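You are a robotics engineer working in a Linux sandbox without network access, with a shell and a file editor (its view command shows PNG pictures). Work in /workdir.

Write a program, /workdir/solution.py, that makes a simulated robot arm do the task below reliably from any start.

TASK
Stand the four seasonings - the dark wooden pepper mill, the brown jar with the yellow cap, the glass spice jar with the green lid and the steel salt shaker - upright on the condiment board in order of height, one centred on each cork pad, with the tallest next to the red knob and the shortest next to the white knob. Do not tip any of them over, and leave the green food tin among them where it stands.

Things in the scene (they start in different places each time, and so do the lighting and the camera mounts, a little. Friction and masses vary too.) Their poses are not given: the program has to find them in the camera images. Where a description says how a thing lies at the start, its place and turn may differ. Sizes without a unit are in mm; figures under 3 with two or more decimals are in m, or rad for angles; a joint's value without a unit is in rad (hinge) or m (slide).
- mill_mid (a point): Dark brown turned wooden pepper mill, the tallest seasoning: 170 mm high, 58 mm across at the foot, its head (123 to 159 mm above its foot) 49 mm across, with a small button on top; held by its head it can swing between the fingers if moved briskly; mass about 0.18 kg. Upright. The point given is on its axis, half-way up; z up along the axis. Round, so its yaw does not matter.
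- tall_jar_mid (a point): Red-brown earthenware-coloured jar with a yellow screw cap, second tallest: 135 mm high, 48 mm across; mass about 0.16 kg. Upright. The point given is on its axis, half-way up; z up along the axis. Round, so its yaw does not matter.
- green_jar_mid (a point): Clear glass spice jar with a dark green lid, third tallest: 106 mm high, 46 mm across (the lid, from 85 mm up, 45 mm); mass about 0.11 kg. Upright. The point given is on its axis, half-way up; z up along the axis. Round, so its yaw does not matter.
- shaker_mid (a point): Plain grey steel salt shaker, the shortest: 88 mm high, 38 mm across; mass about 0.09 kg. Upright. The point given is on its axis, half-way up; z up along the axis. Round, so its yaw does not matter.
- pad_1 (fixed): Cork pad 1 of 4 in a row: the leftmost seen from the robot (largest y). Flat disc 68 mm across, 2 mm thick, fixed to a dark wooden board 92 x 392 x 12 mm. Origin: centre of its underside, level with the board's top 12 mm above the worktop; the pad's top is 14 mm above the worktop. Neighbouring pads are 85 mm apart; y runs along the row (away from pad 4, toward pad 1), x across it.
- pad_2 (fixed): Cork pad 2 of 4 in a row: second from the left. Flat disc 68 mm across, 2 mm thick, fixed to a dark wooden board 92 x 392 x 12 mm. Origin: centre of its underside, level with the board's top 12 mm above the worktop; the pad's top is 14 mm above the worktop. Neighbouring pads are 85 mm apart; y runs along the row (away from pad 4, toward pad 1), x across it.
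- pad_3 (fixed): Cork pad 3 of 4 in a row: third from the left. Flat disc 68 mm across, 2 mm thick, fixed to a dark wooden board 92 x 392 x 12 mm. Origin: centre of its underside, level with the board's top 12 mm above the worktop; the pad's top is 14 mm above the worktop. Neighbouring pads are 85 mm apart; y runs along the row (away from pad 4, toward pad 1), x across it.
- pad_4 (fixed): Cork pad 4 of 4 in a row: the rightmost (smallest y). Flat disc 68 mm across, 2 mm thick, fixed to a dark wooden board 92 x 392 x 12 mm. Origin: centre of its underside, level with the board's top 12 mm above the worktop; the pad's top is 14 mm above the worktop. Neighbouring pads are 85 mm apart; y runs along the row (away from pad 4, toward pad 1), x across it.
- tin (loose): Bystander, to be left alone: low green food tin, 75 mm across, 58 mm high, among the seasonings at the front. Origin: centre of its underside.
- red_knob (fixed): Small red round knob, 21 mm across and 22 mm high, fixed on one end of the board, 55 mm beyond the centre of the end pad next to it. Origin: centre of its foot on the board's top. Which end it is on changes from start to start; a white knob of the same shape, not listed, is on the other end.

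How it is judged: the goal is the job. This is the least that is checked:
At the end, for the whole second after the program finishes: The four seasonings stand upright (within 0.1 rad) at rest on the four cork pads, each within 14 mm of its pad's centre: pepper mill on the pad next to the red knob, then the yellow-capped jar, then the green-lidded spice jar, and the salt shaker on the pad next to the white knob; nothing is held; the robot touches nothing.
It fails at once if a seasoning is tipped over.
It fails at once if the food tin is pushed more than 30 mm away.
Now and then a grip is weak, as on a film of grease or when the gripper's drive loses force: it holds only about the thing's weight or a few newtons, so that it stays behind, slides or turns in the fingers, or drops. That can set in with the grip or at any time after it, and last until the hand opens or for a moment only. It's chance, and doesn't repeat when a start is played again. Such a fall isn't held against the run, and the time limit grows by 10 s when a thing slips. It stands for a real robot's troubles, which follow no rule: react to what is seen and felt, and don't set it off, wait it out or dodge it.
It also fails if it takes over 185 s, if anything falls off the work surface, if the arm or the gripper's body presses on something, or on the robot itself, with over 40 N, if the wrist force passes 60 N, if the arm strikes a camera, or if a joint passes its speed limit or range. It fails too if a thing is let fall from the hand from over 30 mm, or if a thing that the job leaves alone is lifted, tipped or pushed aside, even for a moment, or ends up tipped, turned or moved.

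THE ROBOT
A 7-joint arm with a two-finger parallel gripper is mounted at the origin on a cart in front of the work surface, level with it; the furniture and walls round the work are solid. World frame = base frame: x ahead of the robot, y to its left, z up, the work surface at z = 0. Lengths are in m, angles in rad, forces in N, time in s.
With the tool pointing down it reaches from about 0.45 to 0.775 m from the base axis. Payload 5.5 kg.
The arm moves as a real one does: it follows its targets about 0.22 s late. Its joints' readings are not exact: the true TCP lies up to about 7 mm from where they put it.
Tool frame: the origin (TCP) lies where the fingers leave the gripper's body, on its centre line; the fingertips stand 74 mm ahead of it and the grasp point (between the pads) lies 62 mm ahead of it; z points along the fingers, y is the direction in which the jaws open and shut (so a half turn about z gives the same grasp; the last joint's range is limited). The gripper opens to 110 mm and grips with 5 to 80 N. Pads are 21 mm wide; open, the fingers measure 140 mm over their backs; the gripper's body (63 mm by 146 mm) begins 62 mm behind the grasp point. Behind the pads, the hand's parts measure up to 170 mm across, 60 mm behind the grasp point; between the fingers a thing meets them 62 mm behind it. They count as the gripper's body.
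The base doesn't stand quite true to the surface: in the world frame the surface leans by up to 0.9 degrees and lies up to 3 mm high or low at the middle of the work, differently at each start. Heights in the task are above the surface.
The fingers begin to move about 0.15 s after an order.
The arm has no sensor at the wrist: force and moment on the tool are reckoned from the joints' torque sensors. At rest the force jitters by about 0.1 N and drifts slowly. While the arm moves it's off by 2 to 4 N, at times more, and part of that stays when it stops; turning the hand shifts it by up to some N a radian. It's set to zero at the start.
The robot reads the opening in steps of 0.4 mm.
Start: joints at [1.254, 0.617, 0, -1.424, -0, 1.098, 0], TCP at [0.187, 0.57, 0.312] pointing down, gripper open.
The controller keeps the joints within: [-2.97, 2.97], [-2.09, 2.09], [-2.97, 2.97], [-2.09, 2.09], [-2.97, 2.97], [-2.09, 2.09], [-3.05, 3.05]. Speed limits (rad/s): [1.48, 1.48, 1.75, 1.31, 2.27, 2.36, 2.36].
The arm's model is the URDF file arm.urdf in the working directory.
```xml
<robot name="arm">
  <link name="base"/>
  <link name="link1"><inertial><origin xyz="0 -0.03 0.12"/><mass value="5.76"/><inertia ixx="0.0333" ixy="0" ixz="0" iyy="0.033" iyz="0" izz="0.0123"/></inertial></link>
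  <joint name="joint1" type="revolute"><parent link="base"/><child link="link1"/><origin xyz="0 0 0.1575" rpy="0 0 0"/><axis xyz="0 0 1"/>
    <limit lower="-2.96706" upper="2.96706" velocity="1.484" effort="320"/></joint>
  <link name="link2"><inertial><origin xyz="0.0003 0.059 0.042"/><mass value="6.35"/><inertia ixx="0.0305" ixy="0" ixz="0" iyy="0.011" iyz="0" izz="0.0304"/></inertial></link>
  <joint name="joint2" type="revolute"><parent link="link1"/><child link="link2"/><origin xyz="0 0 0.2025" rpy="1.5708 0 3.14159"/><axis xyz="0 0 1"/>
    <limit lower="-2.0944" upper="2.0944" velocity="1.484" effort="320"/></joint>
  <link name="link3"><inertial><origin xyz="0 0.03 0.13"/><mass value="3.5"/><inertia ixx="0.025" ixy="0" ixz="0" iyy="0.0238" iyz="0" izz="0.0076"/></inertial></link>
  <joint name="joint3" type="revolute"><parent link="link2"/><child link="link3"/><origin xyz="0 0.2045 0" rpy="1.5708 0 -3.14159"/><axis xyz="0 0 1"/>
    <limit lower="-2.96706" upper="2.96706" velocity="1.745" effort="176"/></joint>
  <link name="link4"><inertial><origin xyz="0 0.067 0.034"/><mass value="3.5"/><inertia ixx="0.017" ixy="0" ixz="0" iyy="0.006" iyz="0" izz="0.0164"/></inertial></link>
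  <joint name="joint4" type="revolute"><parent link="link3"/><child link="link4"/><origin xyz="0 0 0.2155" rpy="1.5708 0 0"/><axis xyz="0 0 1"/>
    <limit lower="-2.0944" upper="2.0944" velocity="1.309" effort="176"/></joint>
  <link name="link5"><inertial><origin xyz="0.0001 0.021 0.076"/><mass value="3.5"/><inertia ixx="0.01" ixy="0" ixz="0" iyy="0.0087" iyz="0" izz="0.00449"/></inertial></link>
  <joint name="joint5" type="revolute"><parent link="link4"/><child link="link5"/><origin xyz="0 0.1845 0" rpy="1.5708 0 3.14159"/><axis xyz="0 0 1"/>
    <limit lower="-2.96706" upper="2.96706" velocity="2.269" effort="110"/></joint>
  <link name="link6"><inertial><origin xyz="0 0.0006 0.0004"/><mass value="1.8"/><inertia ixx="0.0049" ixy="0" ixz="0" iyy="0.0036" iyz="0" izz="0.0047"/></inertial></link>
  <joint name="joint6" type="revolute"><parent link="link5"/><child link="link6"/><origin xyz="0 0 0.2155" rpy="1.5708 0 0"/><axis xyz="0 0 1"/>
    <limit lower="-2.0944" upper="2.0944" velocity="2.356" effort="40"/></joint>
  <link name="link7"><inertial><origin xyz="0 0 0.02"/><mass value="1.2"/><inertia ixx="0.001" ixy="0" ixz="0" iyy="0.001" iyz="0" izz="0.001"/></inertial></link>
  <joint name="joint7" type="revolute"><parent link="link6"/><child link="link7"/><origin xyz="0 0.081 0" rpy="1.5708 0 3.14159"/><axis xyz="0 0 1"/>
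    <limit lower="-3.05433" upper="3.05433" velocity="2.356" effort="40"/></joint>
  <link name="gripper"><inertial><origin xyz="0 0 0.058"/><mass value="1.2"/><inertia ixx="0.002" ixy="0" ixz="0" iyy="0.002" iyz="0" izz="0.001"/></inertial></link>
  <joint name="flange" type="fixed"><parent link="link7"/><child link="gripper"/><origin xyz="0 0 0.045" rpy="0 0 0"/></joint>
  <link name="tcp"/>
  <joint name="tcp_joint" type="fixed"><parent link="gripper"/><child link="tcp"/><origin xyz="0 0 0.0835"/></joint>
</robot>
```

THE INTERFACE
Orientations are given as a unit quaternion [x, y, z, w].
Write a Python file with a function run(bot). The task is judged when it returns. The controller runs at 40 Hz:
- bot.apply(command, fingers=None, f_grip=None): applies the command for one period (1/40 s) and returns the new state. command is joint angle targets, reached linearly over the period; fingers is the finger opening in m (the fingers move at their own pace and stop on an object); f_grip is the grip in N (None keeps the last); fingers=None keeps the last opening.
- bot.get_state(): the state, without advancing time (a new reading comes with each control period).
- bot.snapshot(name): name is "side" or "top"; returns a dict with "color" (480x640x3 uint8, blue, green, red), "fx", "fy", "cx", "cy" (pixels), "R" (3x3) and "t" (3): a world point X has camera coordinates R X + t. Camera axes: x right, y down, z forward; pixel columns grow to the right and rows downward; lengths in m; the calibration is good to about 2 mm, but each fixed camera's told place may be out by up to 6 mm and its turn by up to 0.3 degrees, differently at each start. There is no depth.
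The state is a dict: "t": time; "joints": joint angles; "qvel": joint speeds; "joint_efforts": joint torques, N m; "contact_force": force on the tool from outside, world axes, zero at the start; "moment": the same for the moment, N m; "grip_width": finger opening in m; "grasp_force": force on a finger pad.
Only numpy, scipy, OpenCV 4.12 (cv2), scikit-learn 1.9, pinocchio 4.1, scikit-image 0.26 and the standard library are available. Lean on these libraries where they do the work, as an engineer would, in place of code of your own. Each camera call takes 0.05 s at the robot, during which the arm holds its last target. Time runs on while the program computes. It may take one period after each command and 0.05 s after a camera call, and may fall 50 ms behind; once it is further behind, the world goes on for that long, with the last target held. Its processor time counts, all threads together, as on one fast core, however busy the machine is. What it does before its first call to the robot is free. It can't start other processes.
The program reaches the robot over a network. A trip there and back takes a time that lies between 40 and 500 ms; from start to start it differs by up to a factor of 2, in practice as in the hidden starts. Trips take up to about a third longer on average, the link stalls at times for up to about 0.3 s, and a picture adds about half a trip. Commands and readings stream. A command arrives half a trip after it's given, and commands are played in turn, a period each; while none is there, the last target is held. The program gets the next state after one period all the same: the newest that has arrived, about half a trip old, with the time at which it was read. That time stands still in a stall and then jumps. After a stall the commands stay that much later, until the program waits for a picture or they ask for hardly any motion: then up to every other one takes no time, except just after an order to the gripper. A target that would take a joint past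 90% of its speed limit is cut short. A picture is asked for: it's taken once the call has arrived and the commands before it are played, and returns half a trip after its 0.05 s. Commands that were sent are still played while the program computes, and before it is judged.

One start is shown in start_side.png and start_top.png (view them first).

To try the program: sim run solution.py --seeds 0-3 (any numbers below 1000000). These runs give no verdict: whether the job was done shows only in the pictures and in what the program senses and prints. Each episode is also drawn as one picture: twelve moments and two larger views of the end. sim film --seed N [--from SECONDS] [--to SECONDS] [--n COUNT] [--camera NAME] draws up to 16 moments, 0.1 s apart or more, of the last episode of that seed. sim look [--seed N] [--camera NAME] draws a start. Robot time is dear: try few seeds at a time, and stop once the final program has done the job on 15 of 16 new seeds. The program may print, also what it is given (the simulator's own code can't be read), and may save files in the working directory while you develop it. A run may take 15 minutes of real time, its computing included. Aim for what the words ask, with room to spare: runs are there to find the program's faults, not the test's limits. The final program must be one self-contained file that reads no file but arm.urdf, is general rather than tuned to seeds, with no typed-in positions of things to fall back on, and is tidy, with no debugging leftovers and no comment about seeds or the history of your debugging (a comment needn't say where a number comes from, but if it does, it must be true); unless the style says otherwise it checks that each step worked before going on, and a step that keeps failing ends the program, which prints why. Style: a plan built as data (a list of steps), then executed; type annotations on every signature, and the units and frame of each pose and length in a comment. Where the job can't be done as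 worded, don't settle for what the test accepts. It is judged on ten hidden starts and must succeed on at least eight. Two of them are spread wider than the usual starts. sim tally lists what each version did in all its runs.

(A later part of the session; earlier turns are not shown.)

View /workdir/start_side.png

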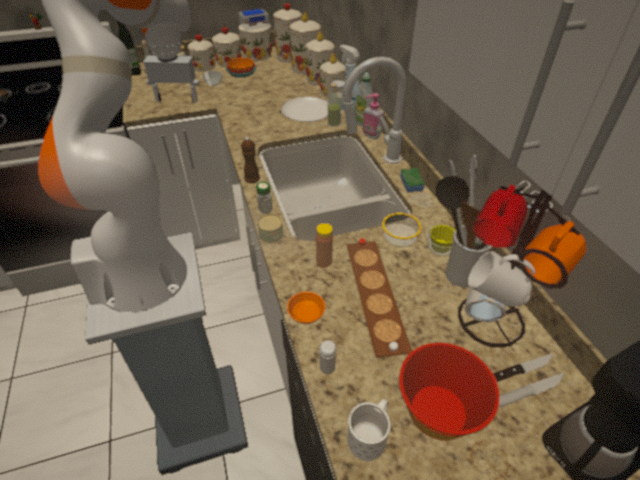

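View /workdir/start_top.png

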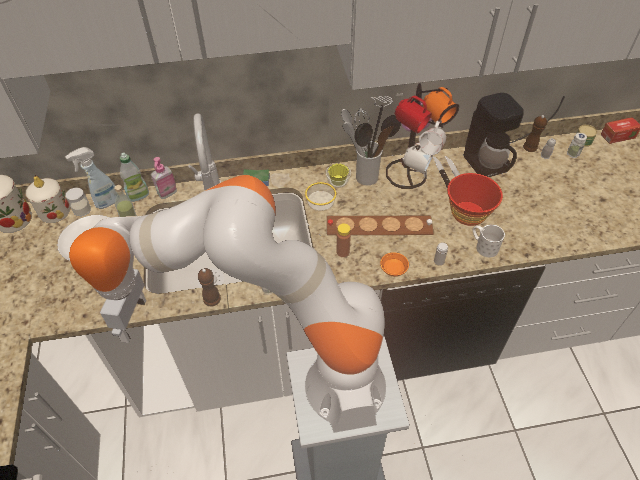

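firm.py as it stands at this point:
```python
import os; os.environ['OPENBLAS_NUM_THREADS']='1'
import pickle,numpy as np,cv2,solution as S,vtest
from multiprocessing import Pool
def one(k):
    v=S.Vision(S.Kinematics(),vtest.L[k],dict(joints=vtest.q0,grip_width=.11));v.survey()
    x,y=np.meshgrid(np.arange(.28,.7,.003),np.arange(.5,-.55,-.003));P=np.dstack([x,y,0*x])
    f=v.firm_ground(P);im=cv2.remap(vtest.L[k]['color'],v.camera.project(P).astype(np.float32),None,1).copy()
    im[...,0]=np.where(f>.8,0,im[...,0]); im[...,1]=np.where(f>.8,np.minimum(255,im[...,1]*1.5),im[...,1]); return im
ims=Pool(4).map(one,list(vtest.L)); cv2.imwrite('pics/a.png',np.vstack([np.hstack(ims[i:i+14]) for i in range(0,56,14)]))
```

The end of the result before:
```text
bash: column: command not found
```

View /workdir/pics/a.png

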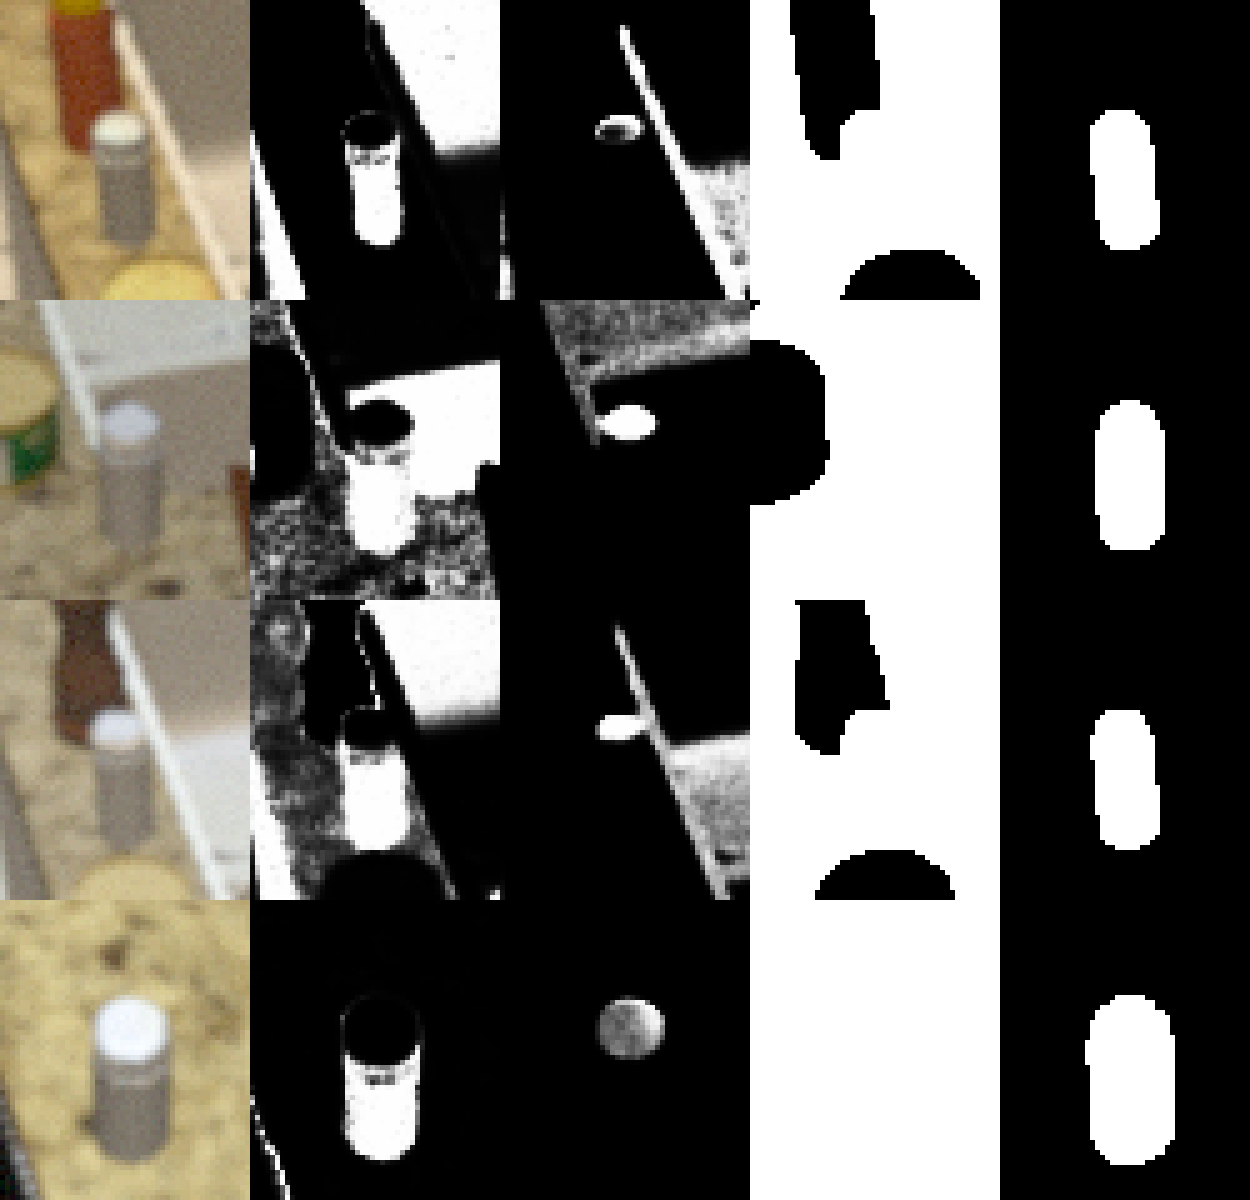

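```bash
cd /workdir; cat > tune.py <<'E'
import os; os.environ['OPENBLAS_NUM_THREADS']='1'
import pickle,numpy as np,cv2,solution as S,vtest,inspect
from dataclasses import replace
from multiprocessing import Pool
src=inspect.getsource(S.match)
V={}
for lit in ((.035,.022,.07),(.05,.032,.09)):
  for nm,f,low in (('a',.75,0),('b',1.,0),('c',1.,1),('d',.85,1)):
    V[nm+str(lit[0])]=(lit,f,low)
def one(k):
    cv2.setNumThreads(1); S.SEEN_SCORE=.4; out={}
    v=S.Vision(S.Kinematics(),vtest.L[k],dict(joints=vtest.q0,grip_width=.11));v.survey();th=dict(v.things)
    for n,(lit,f,low) in V.items():
        s=src.replace('0.75 *','%f *'%f)
        if low: s=s.replace("                left =","                beside &= np.arange(len(share))[:, None] >= np.median(np.nonzero(beside)[0])\n                left =")
        exec(s,S.__dict__); S.COLOURS['steel lit']=('up',(.24,-.1,.335),lit)
        for sh in (S.SHAKER,S.MILL,S.GREEN_JAR):
            if sh!=S.SHAKER and lit[0]>.04: continue
            v.things=dict(th); p=replace(v.first,_likeness={}); t=np.nan
            if sh in th:
                ft=v.foot(sh); t=v._match_near(p,sh,ft,v._usable(p,sh,ft),3)[0]; p.arm=p.arm|S.silhouette(v.camera,S.round_patches(sh,ft),2)
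            v.search(p,sh); out[sh.name[:3],n]=(t,v.scores[sh])
    exec(src,S.__dict__); S.COLOURS['steel lit']=('up',(.24,-.1,.335),(.04,.025,.07))
    return out
R=Pool(4).map(one,list(vtest.L))
for key in sorted(R[0]):
    a=np.array([r[key] for r in R]); print(key,'true',np.sort(a[:,0])[:5].round(2),'false',np.sort(a[:,1])[::-1][:5].round(2))
E
time python tune.py
```

```text
('gre', 'a0.035') true [0.53 0.65 0.76 0.77 0.78] false [0.54 0.47 0.47 0.46 0.45]
('gre', 'b0.035') true [0.51 0.65 0.76 0.76 0.76] false [0.48 0.45 0.44 0.43 0.43]
('gre', 'c0.035') true [0.55 0.65 0.76 0.76 0.77] false [0.52 0.48 0.47 0.45 0.43]
('gre', 'd0.035') true [0.55 0.65 0.76 0.77 0.78] false [0.52 0.48 0.48 0.46 0.45]
('pep', 'a0.035') true [0.68 0.69 0.7  0.74 0.77] false [0.39 0.34 0.33 0.32 0.32]
('pep', 'b0.035') true [0.59 0.63 0.65 0.66 0.72] false [0.29 0.29 0.29 0.27 0.27]
('pep', 'c0.035') true [0.6  0.6  0.64 0.69 0.76] false [0.43 0.42 0.41 0.4  0.39]
('pep', 'd0.035') true [0.65 0.68 0.69 0.7  0.78] false [0.45 0.42 0.42 0.41 0.4 ]
('sal', 'a0.035') true [0.4  0.48 0.64 0.65 0.68] false [0.5  0.48 0.44 0.44 0.43]
('sal', 'a0.05') true [0.46 0.56 0.62 0.64 0.66] false [0.53 0.51 0.48 0.47 0.46]
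('sal', 'b0.035') true [0.34 0.43 0.56 0.58 0.64] false [0.42 0.39 0.38 0.37 0.36]
('sal', 'b0.05') true [0.38 0.49 0.51 0.54 0.66] false [0.44 0.42 0.41 0.4  0.38]
('sal', 'c0.035') true [0.41 0.48 0.56 0.64 0.77] false [0.51 0.5  0.49 0.49 0.48]
('sal', 'c0.05') true [0.44 0.49 0.55 0.65 0.66] false [0.52 0.51 0.5  0.49 0.48]
('sal', 'd0.035') true [0.43 0.5  0.61 0.64 0.78] false [0.55 0.52 0.51 0.5  0.5 ]
('sal', 'd0.05') true [0.47 0.56 0.57 0.66 0.69] false [0.54 0.53 0.53 0.51 0.5 ]

real	1m56.280s
user	6m38.415s
sys	0m5.894s
```

```bash
cd /workdir && ls && cat -n solution.py | sed -n 1,520p
```

```bash
cd /workdir && cat -n solution.py | sed -n '520,$p'
```

```bash
cd /workdir && cat dev.py vtest.py tune.py; sim tally
```

```text
arm.urdf
bias.py
data
dev.py
feel.py
firm.py
grips.py
handfit.py
inhand.py
log1.txt
log2.txt
pics
probe.py
reg.py
shapefit.py
solution.py
start_side.png
start_top.png
tri.py
truth.py
tune.py
util.py
vtest.py
     1	"""Stand four seasonings on the condiment board, the tallest next to the red knob.
     2	
     3	Only the side camera is used, as the top camera's view can be blocked. Things are found by
     4	drawing models of them and fitting the drawing to the picture. The hand is fitted the same way,
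     5	which ties the camera to the arm, and the depth that one camera lacks is found by touch.
     6	
     7	Units: m, rad, N, s, and px in pictures. Positions are in the world (base) frame unless said
     8	otherwise. A "height" is measured from the worktop. A hand "pose" is the grasp point's x, y, z
     9	and the yaw: the direction of the jaws (the tool's -y), counted from world x towards world y.
    10	"""
    11	from __future__ import annotations
    12	
    13	from collections import Counter
    14	from dataclasses import dataclass, field, replace
    15	from functools import cached_property
    16	from typing import Any, Callable, Iterable
    17	
    18	import cv2
    19	import numpy as np
    20	import pinocchio as pin
    21	from scipy.optimize import least_squares
    22	from scipy.spatial.transform import Rotation
    23	
    24	Array = np.ndarray
    25	Patch = tuple[Array, str]  # points (m, world) whose convex hull is drawn, and its colour's name
    26	Part = tuple[float, float, float]  # m: half length along the jaws, radius, z from the grasp point
    27	
    28	
    29	class Failure(Exception):
    30	    """A step did not have the effect it should have had."""
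    31	
    32	
    33	# ------------------------------------------------------------------------------------ the scene
    34	
    35	@dataclass(frozen=True)
    36	class Shape:
    37	    """A round, upright thing. Lengths are in m; z is counted from its foot."""
    38	    name: str
    39	    height: float
    40	    bands: tuple[tuple[float, float, str], ...]  # its look, foot to top: z, radius, colour below z
    41	    grip_z: float = 0.0      # where the grasp point goes
    42	    grip_width: float = 0.0  # the diameter there
    43	    flat_top: bool = True
    44	
    45	    @property
    46	    def radius(self) -> float:
    47	        """m, at the widest."""
    48	        return max(band[1] for band in self.bands)
    49	
    50	
    51	MILL = Shape("pepper mill", 0.170, (
    52	    (0.0, 0.028, "walnut"), (0.004, 0.029, "walnut"), (0.020, 0.026, "walnut"),
    53	    (0.045, 0.025, "walnut"), (0.070, 0.0185, "walnut"), (0.107, 0.018, "walnut"),
    54	    (0.112, 0.023, "walnut"), (0.123, 0.022, "walnut"), (0.140, 0.024, "walnut"),
    55	    (0.152, 0.0175, "walnut lit"), (0.159, 0.009, "walnut lit"), (0.159, 0.006, "walnut lit"),
    56	    (0.165, 0.006, "button"), (0.170, 0.0035, "button")), 0.123, 0.046, flat_top=False)
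    57	TALL_JAR = Shape("yellow-capped jar", 0.135, (
    58	    (0.0, 0.021, "clay"), (0.004, 0.023, "clay"), (0.102, 0.023, "clay"),
    59	    (0.111, 0.021, "clay lit"), (0.119, 0.021, "clay neck"), (0.119, 0.0215, "yellow"),
    60	    (0.132, 0.0215, "yellow"), (0.132, 0.0215, "yellow lit")),
    61	    0.087, 0.048)
    62	GREEN_JAR = Shape("green-lidded jar", 0.106, (
    63	    (0.0, 0.022, "glass"), (0.066, 0.022, "glass"), (0.085, 0.017, "glass"),
    64	    (0.085, 0.022, "green"), (0.101, 0.022, "green"), (0.106, 0.021, "green lit"),
    65	    (0.106, 0.015, "label")), 0.060, 0.046)
    66	SHAKER = Shape("salt shaker", 0.088, (
    67	    (0.0, 0.019, "steel"), (0.067, 0.019, "steel"), (0.071, 0.019, "steel rim"),
    68	    (0.082, 0.017, "steel cap"), (0.088, 0.014, "steel lit")), 0.060, 0.038)
    69	TIN = Shape("food tin", 0.058, (
    70	    (0.0, 0.0375, "tin"), (0.058, 0.0375, "tin"), (0.058, 0.0375, "brass")))
    71	KNOB = Shape("knob", 0.022, (
    72	    (0.0, 0.006, "knob"), (0.012, 0.0105, "knob"), (0.022, 0.006, "knob")))
    73	SEASONINGS = (MILL, TALL_JAR, GREEN_JAR, SHAKER)  # tallest first
    74	
    75	# Board frame (m): origin on the worktop under the board's middle, y along the row towards pad 1.
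    76	BOARD_HALF_SIZE = (0.046, 0.196)
    77	BOARD_TOP, PAD_TOP, PAD_RADIUS = 0.012, 0.014, 0.034
    78	PAD_Y = (0.1275, 0.0425, -0.0425, -0.1275)
    79	KNOB_Y = 0.1825
    80	
    81	# Colours as log(blue/green), log(red/green) and log(green): reference, mean, spread. Faces that
    82	# look up are given relative to the worktop and upright faces relative to the side of the hand,
    83	# as those are lit alike.
    84	COLOURS = {
    85	    "walnut": ("side", (-0.45, 0.35, -0.75), (0.30, 0.17, 0.33)),
    86	    "walnut lit": ("up", (-0.30, 0.31, -0.86), (0.25, 0.12, 0.22)),
    87	    "button": ("up", (0.16, -0.05, 0.02), (0.09, 0.06, 0.22)),
    88	    "clay": ("side", (-0.41, 0.48, -0.40), (0.16, 0.12, 0.20)),
    89	    "yellow lit": ("up", (-2.55, -0.01, 0.40), (0.70, 0.09, 0.16)),
    90	    "glass": ("side", (-0.12, 0.04, 0.12), (0.07, 0.04, 0.17)),
    91	    "green": ("side", (-0.55, -0.60, -0.32), (0.25, 0.30, 0.22)),
    92	    "label": ("up", (0.10, -0.09, 0.35), (0.05, 0.05, 0.10)),
    93	    "steel": ("side", (-0.065, 0.04, 0.09), (0.035, 0.022, 0.11)),
    94	    "steel lit": ("up", (0.24, -0.10, 0.335), (0.03, 0.018, 0.06)),
    95	    "tin": ("side", (-0.30, -0.15, -0.05), (0.21, 0.15, 0.22)),
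    96	    "brass": ("up", (-0.11, 0.00, 0.20), (0.03, 0.02, 0.06)),
    97	    "board": ("up", (-0.17, 0.28, -0.60), (0.12, 0.10, 0.18)),
    98	    "cork": ("up", (-0.17, 0.14, 0.05), (0.06, 0.04, 0.10)),
    99	    "red": ("up", (-0.25, 1.60, -1.45), (0.45, 0.65, 0.70)),
   100	    "white": ("up", (0.20, -0.08, 0.26), (0.06, 0.05, 0.22)),
   101	}
   102	UNBOUNDED = ("glass", "label", "tin", "button")  # colours that need not stand out from the background
   103	WORKTOP_SPREAD = (0.10, 0.05, 0.45)  # how far the worktop's colour strays from its median
   104	WORKTOP_SPECKLE = 0.033              # least relative contrast of its specks; the sink has none
   105	VIVID_HUE = (0.9, 0.6)               # how far the hue of coloured crockery lies from the worktop's
   106	
   107	# The hand's look: opposite corners of boxes in the tool frame (m). A finger's y is counted from
   108	# the face of its pad.
   109	HAND_BODY = ((-0.0235, -0.0711, -0.0693), (0.0235, 0.0711, -0.002))
   110	FINGER = ((-0.0104, 0.0026, 0.012), (0.0104, 0.0133, 0.072))
   111	FINGER_PAD = ((-0.0104, 0.0, 0.048), (0.0104, 0.0026, 0.072))
   112	FINGER_SLIDE = ((-0.0107, 0.0, 0.002), (0.0107, 0.0282, 0.012))
   113	FINGERTIP, GRASP_POINT = 0.074, 0.062  # m ahead of the TCP
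   114	WRIST_TO_GRASP = 0.2715  # m
   115	
   116	# The workspace (m, world).
   117	SEARCH_X, SEARCH_Y = (0.33, 0.69), (-0.60, 0.60)
   118	INNER_REACH = 0.425                    # from the base axis, with the tool pointing down
   119	CUPBOARD_X, CUPBOARD_Z = 0.585, 0.178  # a grasp point beyond both has the wrist near the cupboard
   120	
   121	SEEN_SCORE, CLEAR_SCORE = 0.48, 0.62   # least match of a thing that is seen, and seen clearly
   122	TRAVEL_HEIGHT = 0.215    # m, of the grasp point: the fingertips clear the mill on its pad
   123	CARRY_HEIGHT = 0.075     # m, of a carried thing's foot: clears the tin and low crockery
   124	MARGIN = 0.016           # m kept between the hand or its load and other things
   125	JAW_GAP = 0.017          # m between each open finger and the thing
   126	PLACE_TOLERANCE = 0.007  # m from a pad's centre
   127	TRAVEL_SPEED, CARRY_SPEED, LIFT_SPEED = 0.45, 0.20, 0.14  # m/s, at most
   128	FEEL_SPEED = 0.003       # m/s
   129	FEEL_LEAD = 0.0009       # m that the target may lead the last reading, which bounds the force
   130	GRIP_FORCE, HARD_GRIP_FORCE, TOUCH_FORCE = 40.0, 80.0, 4.0  # N
   131	SLIDE_TOLERANCE = 0.006  # m that a thing may seem to have slid in the fingers
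   132	PERIOD = 1 / 40          # s
   133	MAX_TRIES = 6
   134	
   135	
   136	def circle(centre: Array, radius: float) -> Array:
   137	    """Points of a level circle (m, world)."""
   138	    angle = np.linspace(0, 2 * np.pi, 24, endpoint=False)
   139	    return centre + radius * np.c_[np.cos(angle), np.sin(angle), np.zeros_like(angle)]
   140	
   141	
   142	def round_patches(shape: Shape, foot: Array) -> list[Patch]:
   143	    """A thing standing with the middle of its underside at foot (m, world), seen from above."""
   144	    rings = [circle(foot + [0, 0, z], radius) for z, radius, _ in shape.bands]
   145	    patches = []
   146	    for i in range(1, len(rings)):
   147	        level = shape.bands[i][0] == shape.bands[i - 1][0]
   148	        patches.append((rings[i] if level else np.vstack(rings[i - 1:i + 1]), shape.bands[i][2]))
   149	    return patches
   150	
   151	
   152	def box_patches(box: tuple, pose: pin.SE3, eye: Array, colour: str) -> list[Patch]:
   153	    """The faces of a box (two corners, m, in the frame pose) that look towards eye (m, world)."""
   154	    corners = np.array([[box[i][0], box[j][1], box[k][2]] for i, j, k in np.ndindex(2, 2, 2)])
   155	    local_eye, patches = pose.actInv(eye), []
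   156	    for axis, side in np.ndindex(3, 2):
   157	        if (local_eye[axis] - box[side][axis]) * (2 * side - 1) > 0:
   158	            face = corners[corners[:, axis] == box[side][axis]]
   159	            patches.append((face @ pose.rotation.T + pose.translation, f"{colour} {axis}"))
   160	    return patches
   161	
   162	
   163	def scene_patches(eye: Array, feet: dict[Shape, Array], tcp: pin.SE3, width: float) -> list[Patch]:
   164	    """The things at feet and the hand at tcp (m, world), open by width (m), from far to near."""
   165	    def distance(point: Array) -> float:
   166	        return float(np.linalg.norm((point - eye)[:2]))
   167	
   168	    layers = [(distance(foot), round_patches(shape, foot)) for shape, foot in feet.items()]
   169	    for sign in (1.0, -1.0):
   170	        jaw = tcp * pin.SE3(np.diag([sign, sign, 1.0]), np.array([0, sign * width / 2, 0]))
   171	        boxes = [(FINGER, "finger"), (FINGER_PAD, "rubber")]
   172	        if jaw.actInv(eye)[1] > 0:
   173	            boxes.reverse()
   174	        boxes.append((FINGER_SLIDE, "hand"))
   175	        layers.append((distance(jaw.translation),
   176	                       [p for box, colour in boxes for p in box_patches(box, jaw, eye, colour)]))
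   177	    nearer_finger = min(layers[-1][0], layers[-2][0])
   178	    layers.append((nearer_finger - 0.005, box_patches(HAND_BODY, tcp, eye, "hand")))
   179	    return [p for _, patches in sorted(layers, key=lambda layer: -layer[0]) for p in patches]
   180	
   181	
   182	def board_point(pose: Array, x: float, y: float, z: float) -> Array:
   183	    """Board frame to world (m); pose is the board's x, y, z (m, world) and turn about z (rad)."""
   184	    return pose[:3] + Rotation.from_euler("z", pose[3]).apply([x, y, z])
   185	
   186	
   187	def board_patches(pose: Array) -> list[Patch]:
   188	    """The board with its pads and knobs; pose as for board_point."""
   189	    half_x, half_y = BOARD_HALF_SIZE
   190	    slab = [board_point(pose, x, y, z) for x in (-half_x, half_x) for y in (-half_y, half_y)
   191	            for z in (0, BOARD_TOP)]
   192	    patches = [(np.array(slab), "board")]
   193	    patches += [(circle(board_point(pose, 0, y, PAD_TOP), PAD_RADIUS), "cork") for y in PAD_Y]
   194	    for y in (KNOB_Y, -KNOB_Y):
   195	        knob = round_patches(KNOB, board_point(pose, 0, y, BOARD_TOP))
   196	        patches += [(points, f"knob {y}") for points, _ in knob]
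   197	    return patches
   198	
   199	
   200	# --------------------------------------------------------------------- kinematics and calibration
   201	
   202	class Kinematics:
   203	    """The arm's model. Joint 3 is left where it is, which keeps the elbow up."""
   204	    MOVING = [0, 1, 3, 4, 5, 6]
   205	
   206	    def __init__(self) -> None:
   207	        self.model = pin.buildModelFromUrdf("arm.urdf")
   208	        self.data = self.model.createData()
   209	        self.frame = self.model.getFrameId("tcp")
   210	
   211	    def tcp(self, joints: Array) -> pin.SE3:
   212	        """The TCP's pose (m, world) at the joint angles (rad)."""
   213	        pin.framesForwardKinematics(self.model, self.data, joints)
   214	        return self.data.oMf[self.frame].copy()
   215	
   216	    def skeleton(self, joints: Array) -> list[Array]:
   217	        """Shoulder, elbow and wrist (m, world) at the joint angles (rad)."""
   218	        pin.forwardKinematics(self.model, self.data, joints)
   219	        return [self.data.oMi[i].translation.copy() for i in (2, 4, 6)]
   220	
   221	    def solve(self, pose: Array, near: Array) -> Array:
   222	        """Joint angles close to near (rad) for a hand pose (m, rad, world).
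   223	
   224	        The tool points down, but leans where the wrist would be too near the base or the cupboard.
   225	        """
   226	        reach = np.linalg.norm(pose[:2])
   227	        wrist = pose[:2] / reach * np.clip(INNER_REACH - reach, 0, 0.03)
   228	        wrist[0] -= max(pose[0] - CUPBOARD_X, 0) * np.clip((pose[2] - CUPBOARD_Z) / 0.03, 0, 1)
   229	        cos, sin = np.cos(pose[3]), np.sin(pose[3])
   230	        turn = (pin.exp3(np.array([-wrist[1], wrist[0], 0]) / WRIST_TO_GRASP)
   231	                @ np.array([[sin, -cos, 0], [-cos, -sin, 0], [0, 0, -1]]))
   232	        place = pose[:3] - GRASP_POINT * turn[:, 2]
   233	        joints = near.copy()
   234	        for _ in range(20):
   235	            tcp = self.tcp(joints)
   236	            error = np.r_[place - tcp.translation, pin.log3(turn @ tcp.rotation.T)]
   237	            if np.abs(error).max() < 1e-5:
   238	                if np.all(np.abs(joints) < self.model.upperPositionLimit - 0.008):
   239	                    return joints
   240	                break
   241	            jacobian = pin.computeFrameJacobian(
   242	                self.model, self.data, joints, self.frame, pin.LOCAL_WORLD_ALIGNED)
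   243	            joints[self.MOVING] += np.linalg.solve(jacobian[:, self.MOVING], error)
   244	        raise Failure(f"the pose {pose.round(3)} is out of reach")
   245	
   246	
   247	@dataclass(frozen=True)
   248	class Camera:
   249	    """A pinhole camera: a world point X (m) has the camera coordinates turn X + shift."""
   250	    focal: Array   # px
   251	    centre: Array  # px
   252	    turn: Array
   253	    shift: Array   # m
   254	
   255	    @property
   256	    def eye(self) -> Array:
   257	        """m, world"""
   258	        return -self.turn.T @ self.shift
   259	
   260	    def project(self, points: Array) -> Array:
   261	        """World points (m) to column and row (px)."""
   262	        local = points @ self.turn.T + self.shift
   263	        return local[..., :2] / local[..., 2:] * self.focal + self.centre
   264	
   265	    def ray(self, pixel: Array) -> Array:
   266	        """The world direction in which column and row (px) look."""
   267	        return self.turn.T @ np.r_[(pixel - self.centre) / self.focal, 1]
   268	
   269	
   270	class Calibration:
   271	    """The errors of the camera's pose, the joint readings and the worktop, estimated together."""
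   272	    # Expected size of: camera turn (rad), camera place (m), joint offsets (rad), the worktop's
   273	    # z at the middle of the work (m) and its slopes along x and y (rad).
   274	    SPREAD = np.r_[[0.003] * 3, [0.004] * 3, 0.003, 0.006, [0.003] * 5, 0.003, 0.008, 0.008]
   275	    MIDDLE = np.array([np.mean(SEARCH_X), np.mean(SEARCH_Y)])  # m, world
   276	
   277	    def __init__(self, kinematics: Kinematics, told: Camera) -> None:
   278	        self.kinematics, self.told = kinematics, told
   279	        self.sightings: list[tuple[Array, Array]] = []  # joint readings (rad), TCP's pixel (px)
   280	        self.touches: list[tuple[Array, float]] = []    # joint readings (rad), TCP's height (m)
   281	        # Joint readings (rad) when a thing was gripped and when it was put down, and how much
   282	        # higher (m) the ground is at the second place.
   283	        self.transfers: list[tuple[Array, Array, float]] = []
   284	        self.covariance = np.eye(len(self.SPREAD))      # of the errors, in units of SPREAD
   285	        self._adopt(np.zeros_like(self.SPREAD))
   286	
   287	    def _adopt(self, errors: Array) -> None:
   288	        self.errors, self.joint_offsets, self.plane = errors, errors[6:13], errors[13:]
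   289	        turn = Rotation.from_rotvec(errors[:3]).as_matrix() @ self.told.turn
   290	        self.camera = Camera(self.told.focal, self.told.centre, turn,
   291	                             -turn @ (self.told.eye + errors[3:6]))
   292	
   293	    def _misfit(self, scaled: Array) -> Array:
   294	        self._adopt(scaled * self.SPREAD)
   295	        misfit = [scaled]
   296	        for readings, pixel in self.sightings:
   297	            misfit.append((self.camera.project(self.tcp(readings).translation) - pixel) / 0.2)
   298	        for readings, height in self.touches:
   299	            misfit.append([(self.height(self.tcp(readings).translation) - height) / 0.0007])
   300	        for *ends, rise in self.transfers:
   301	            gripped, put_down = (self.height(self.tcp(readings).translation) for readings in ends)
   302	            misfit.append([(put_down - gripped - rise) / 0.0007])
   303	        return np.concatenate(misfit)
   304	
   305	    def update(self) -> None:
   306	        best = least_squares(self._misfit, self.errors / self.SPREAD, loss="huber", f_scale=2.0,
   307	                             ftol=1e-4)
   308	        self._adopt(best.x * self.SPREAD)
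   309	        self.covariance = np.linalg.inv(best.jac.T @ best.jac)
   310	
   311	    def tcp(self, readings: Array) -> pin.SE3:
   312	        """The TCP's pose (m, world) for joint readings (rad)."""
   313	        return self.kinematics.tcp(readings + self.joint_offsets)
   314	
   315	    def above(self, xy: Array, height: float) -> Array:
   316	        """The point (m, world) at a height (m) above the worktop at xy (m, world)."""
   317	        return np.r_[xy[:2], self.plane[0] + self.plane[1:] @ (xy[:2] - self.MIDDLE) + height]
   318	
   319	    def height(self, point: Array) -> float:
   320	        """How far (m) a point (m, world) lies above the worktop."""
   321	        return float(point[2] - self.above(point, 0.0)[2])
   322	
   323	    def height_doubt(self, point: Array, readings: Array) -> float:
   324	        """The standard deviation (m) of the hand's height over point (m, world); readings in rad."""
   325	        model, data, frame = self.kinematics.model, self.kinematics.data, self.kinematics.frame
   326	        lift = pin.computeFrameJacobian(model, data, readings, frame, pin.LOCAL_WORLD_ALIGNED)[2]
   327	        slope = np.r_[np.zeros(6), lift, -1, self.MIDDLE - point[:2]] * self.SPREAD
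   328	        return float(np.sqrt(slope @ self.covariance @ slope))
   329	
   330	    def back_project(self, pixel: Array, height: float) -> Array:
   331	        """The point (m, world) seen at pixel (px) that lies at the height (m)."""
   332	        eye, ray = self.camera.eye, self.camera.ray(pixel)
   333	        eye_height = self.height(eye)
   334	        return eye + ray * (height - eye_height) / (self.height(eye + ray) - eye_height)
   335	
   336	
   337	# ------------------------------------------------------------------------------ drawing and fitting
   338	
   339	@dataclass(frozen=True)
   340	class Window:
   341	    """A rectangle of the picture (px)."""
   342	    corner: Array  # column, row
   343	    size: Array    # width, height
   344	
   345	    @staticmethod
   346	    def around(camera: Camera, patches: list[Patch], border: int) -> Window:
   347	        pixels = camera.project(np.vstack([points for points, _ in patches]))
   348	        low, high = pixels.min(0).astype(int) - border, pixels.max(0).astype(int) + border + 1
   349	        return Window(low, high - low)
   350	
   351	    def cut(self, image: Array) -> Array:
   352	        """The window's part of an image, zero where it lies outside."""
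   353	        shift = np.c_[np.eye(2), -self.corner]
   354	        return cv2.warpAffine(image.astype(np.float32), shift, tuple(self.size),
   355	                              flags=cv2.INTER_NEAREST)
   356	
   357	
   358	def grow(mask: Array, pixels: int) -> Array:
   359	    kernel = cv2.getStructuringElement(cv2.MORPH_ELLIPSE, (2 * pixels + 1,) * 2)
   360	    return cv2.dilate(mask.astype(np.uint8), kernel) > 0
   361	
   362	
   363	def silhouette(camera: Camera, patches: Iterable[Patch], border: int = 0) -> Array:
   364	    """The picture's pixels that the patches cover, grown by border (px)."""
   365	    mask = np.zeros((480, 640), np.uint8)
   366	    for points, _ in patches:
   367	        hull = cv2.convexHull(np.round(camera.project(points) * 16).astype(np.int32))
   368	        cv2.fillConvexPoly(mask, hull, 1, shift=4)
   369	    return grow(mask, border)
   370	
   371	
   372	def draw(camera: Camera, patches: list[Patch], colours: list[str], window: Window) -> Array:
   373	    """Each colour's share of each pixel of the window, blurred as by the camera."""
   374	    fine = 4  # samples to a pixel's side
   375	    labels = np.zeros(window.size[::-1] * fine, np.uint8)
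   376	    for points, colour in patches:
   377	        pixels = (camera.project(points) - window.corner + 0.5) * fine - 0.5
   378	        hull = cv2.convexHull(np.round(pixels * 16).astype(np.int32))
   379	        cv2.fillConvexPoly(labels, hull, colours.index(colour) + 1 if colour in colours else 0,
   380	                           shift=4)
   381	    shares = [cv2.resize((labels == i + 1).astype(np.float32), tuple(window.size),
   382	                         interpolation=cv2.INTER_AREA) for i in range(len(colours))]
   383	    return np.stack([cv2.GaussianBlur(share, (0, 0), 0.95) for share in shares], axis=-1)
   384	
   385	
   386	def colours_of(patches: list[Patch]) -> list[str]:
   387	    return sorted({colour for _, colour in patches})
   388	
   389	
   390	def fit(camera: Camera, image: Array, backdrop: Array, usable: Array,
   391	        model: Callable[[Array], list[Patch]], starts: Array, steps: Array) -> Array:
   392	    """The parameters with which the model, drawn over the backdrop, looks most like the image.
   393	
   394	    Only usable pixels count, and the model's colours are fitted too. The best row of starts is
   395	    refined. steps holds each parameter's change that moves the drawing by about half a pixel.
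   396	    """
   397	    rows, columns = np.nonzero(usable)
   398	    corner = np.array([columns.min(), rows.min()]) - 3
   399	    window = Window(corner, np.array([columns.max(), rows.max()]) + 4 - corner)
   400	    inside = window.cut(usable) > 0
   401	    seen, behind = window.cut(image)[inside], window.cut(backdrop)[inside]
   402	    colours = colours_of(model(starts[0]))
   403	
   404	    def misfit(parameters: Array) -> Array:
   405	        shares = draw(camera, model(parameters), colours, window)[inside]
   406	        rest = seen - (1 - shares.sum(1, keepdims=True)) * behind
   407	        paint = np.linalg.solve(shares.T @ shares + 0.2 * np.eye(len(colours)),
   408	                                shares.T @ rest + 0.2 * seen.mean(0))
   409	        error = (rest - shares @ paint).ravel()
   410	        return error / (1 + (error / 20) ** 2) ** 0.25
   411	
   412	    # Gauss-Newton with wide central differences, as the drawing changes in small jumps.
   413	    parameters = min(starts, key=lambda start: np.sum(misfit(start) ** 2)).astype(float)
   414	    for _ in range(15):
   415	        slopes = np.stack([misfit(parameters + step) - misfit(parameters - step)
   416	                           for step in np.diag(steps)], axis=1) / 2
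   417	        change = np.clip(np.linalg.lstsq(slopes, -misfit(parameters), rcond=None)[0], -3, 3)
   418	        parameters += change * steps
   419	        if np.abs(change).max() < 0.08:
   420	            break
   421	    return parameters
   422	
   423	
   424	def log_colour(bgr: Array) -> Array:
   425	    """Blue, green, red to the three figures that COLOURS uses."""
   426	    blue, green, red = np.moveaxis(np.log(np.asarray(bgr, np.float32) + 8), -1, 0)
   427	    return np.stack([blue - green, red - green, green], axis=-1)
   428	
   429	
   430	@dataclass
   431	class Picture:
   432	    """A picture, with the state of the arm in it."""
   433	    image: Array                  # blue, green, red
   434	    readings: Array               # rad
   435	    width: float                  # m, between the fingers
   436	    arm: Array                    # pixels that the arm, from its flange back, may cover
   437	    references: dict[str, Array]  # the colours that COLOURS is relative to
   438	    _likeness: dict[str, Array] = field(default_factory=dict)
   439	
   440	    @cached_property
   441	    def _log_image(self) -> Array:
   442	        return log_colour(cv2.GaussianBlur(self.image, (0, 0), 0.6))
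   443	
   444	    def likeness(self, colour: str) -> Array:
   445	        """How like the named colour each pixel is, from 0 to 1."""
   446	        if colour not in self._likeness:
   447	            reference, mean, spread = COLOURS[colour]
   448	            error = (self._log_image - self.references[reference] - mean) / spread
   449	            self._likeness[colour] = 1 / (1 + (np.einsum("ijk,ijk->ij", error, error) / 6) ** 3)
   450	        return self._likeness[colour]
   451	
   452	
   453	def match(camera: Camera, picture: Picture, usable: Array, patches: list[Patch],
   454	          reach: int) -> tuple[float, Array]:
   455	    """How well the patches match the picture (0 to 1) at the best shift (px) up to reach (px).
   456	
   457	    Each colour is to be found where the patches have it, and not just outside them.
   458	    """
   459	    colours = colours_of(patches)
   460	    window = Window.around(camera, patches, 5)
   461	    area = Window(window.corner - reach, window.size + 2 * reach)
   462	    shares = draw(camera, patches, colours, window)
   463	    drawn = shares.sum(-1) > 0.05
   464	    fringe = grow(drawn, 3) & ~drawn
   465	    weight = area.cut(usable)
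   466	
   467	    def mean(values: Array, region: Array) -> Array:
   468	        region = region.astype(np.float32)
   469	        total = cv2.matchTemplate(values * weight, region, cv2.TM_CCORR)
   470	        count = cv2.matchTemplate(weight, region, cv2.TM_CCORR)
   471	        return total / np.maximum(count, 0.5 * region.sum() + 1e-3)
   472	
   473	    contrasts = []
   474	    for i, colour in enumerate(colours):
   475	        if colour in COLOURS:
   476	            likeness, share = area.cut(picture.likeness(colour)), shares[..., i]
   477	            contrast = mean(likeness, share ** 3)
   478	            beside = grow(share > 0.3, 5) & fringe
   479	            if colour not in UNBOUNDED and beside.any():
   480	                left = np.arange(share.shape[1]) < np.median(np.nonzero(beside)[1])
   481	                contrast -= 0.75 * np.maximum(mean(likeness, beside & left),
   482	                                              mean(likeness, beside & ~left))
   483	            contrasts.append(np.clip(contrast, 0.02, 1))
   484	    _, score, _, where = cv2.minMaxLoc(np.exp(np.mean(np.log(contrasts), axis=0)))
   485	    return score, np.array(where) - reach
   486	
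   487	
   488	# ------------------------------------------------------------------------------------------ vision
   489	
   490	class Vision:
   491	    """What the side camera has shown: where the things and the board are, and what lies behind."""
   492	
   493	    def __init__(self, kinematics: Kinematics, shot: dict, state: dict) -> None:
   494	        self.kinematics = kinematics
   495	        self.calibration = Calibration(kinematics, Camera(
   496	            np.array([shot["fx"], shot["fy"]]), np.array([shot["cx"], shot["cy"]]),
   497	            np.array(shot["R"]), np.array(shot["t"])))
   498	        self.references: dict[str, Array] = {}
   499	        # Sightings are kept as pixels, so that they gain from later calibration.
   500	        self.things: dict[Shape, tuple[Array, float]] = {}  # its middle (px), foot's height (m)
   501	        self.scores: dict[Shape, float] = {}                # how well it last matched
   502	        self.end_pads = np.zeros((2, 2))                    # centres of pads 1 and 4 (px)
   503	        self.first = self.develop(shot, state)
   504	        self.memory = self.first.image.copy()               # the scene without arm and things
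   505	        self.remembered = ~self.covered(self.first)
   506	        self._read_lighting()
   507	
   508	    @property
   509	    def camera(self) -> Camera:
   510	        return self.calibration.camera
   511	
   512	    def _read_lighting(self) -> None:
   513	        """Take the colours of the worktop and of the hand's side from the first picture."""
   514	        corners = np.array([[x, y, 0] for x in SEARCH_X for y in SEARCH_Y])
   515	        worktop = silhouette(self.camera, [(corners, "")]) & self.remembered
   516	        faces = box_patches(HAND_BODY, self.calibration.tcp(self.first.readings), self.camera.eye,
   517	                            "hand")
   518	        side = silhouette(self.camera, [face for face in faces if face[1] != "hand 2"])
   519	        for name, region in (("up", worktop), ("side", ~grow(~side, 4))):
   520	            self.references[name] = np.median(log_colour(self.first.image[region]), axis=0)
```

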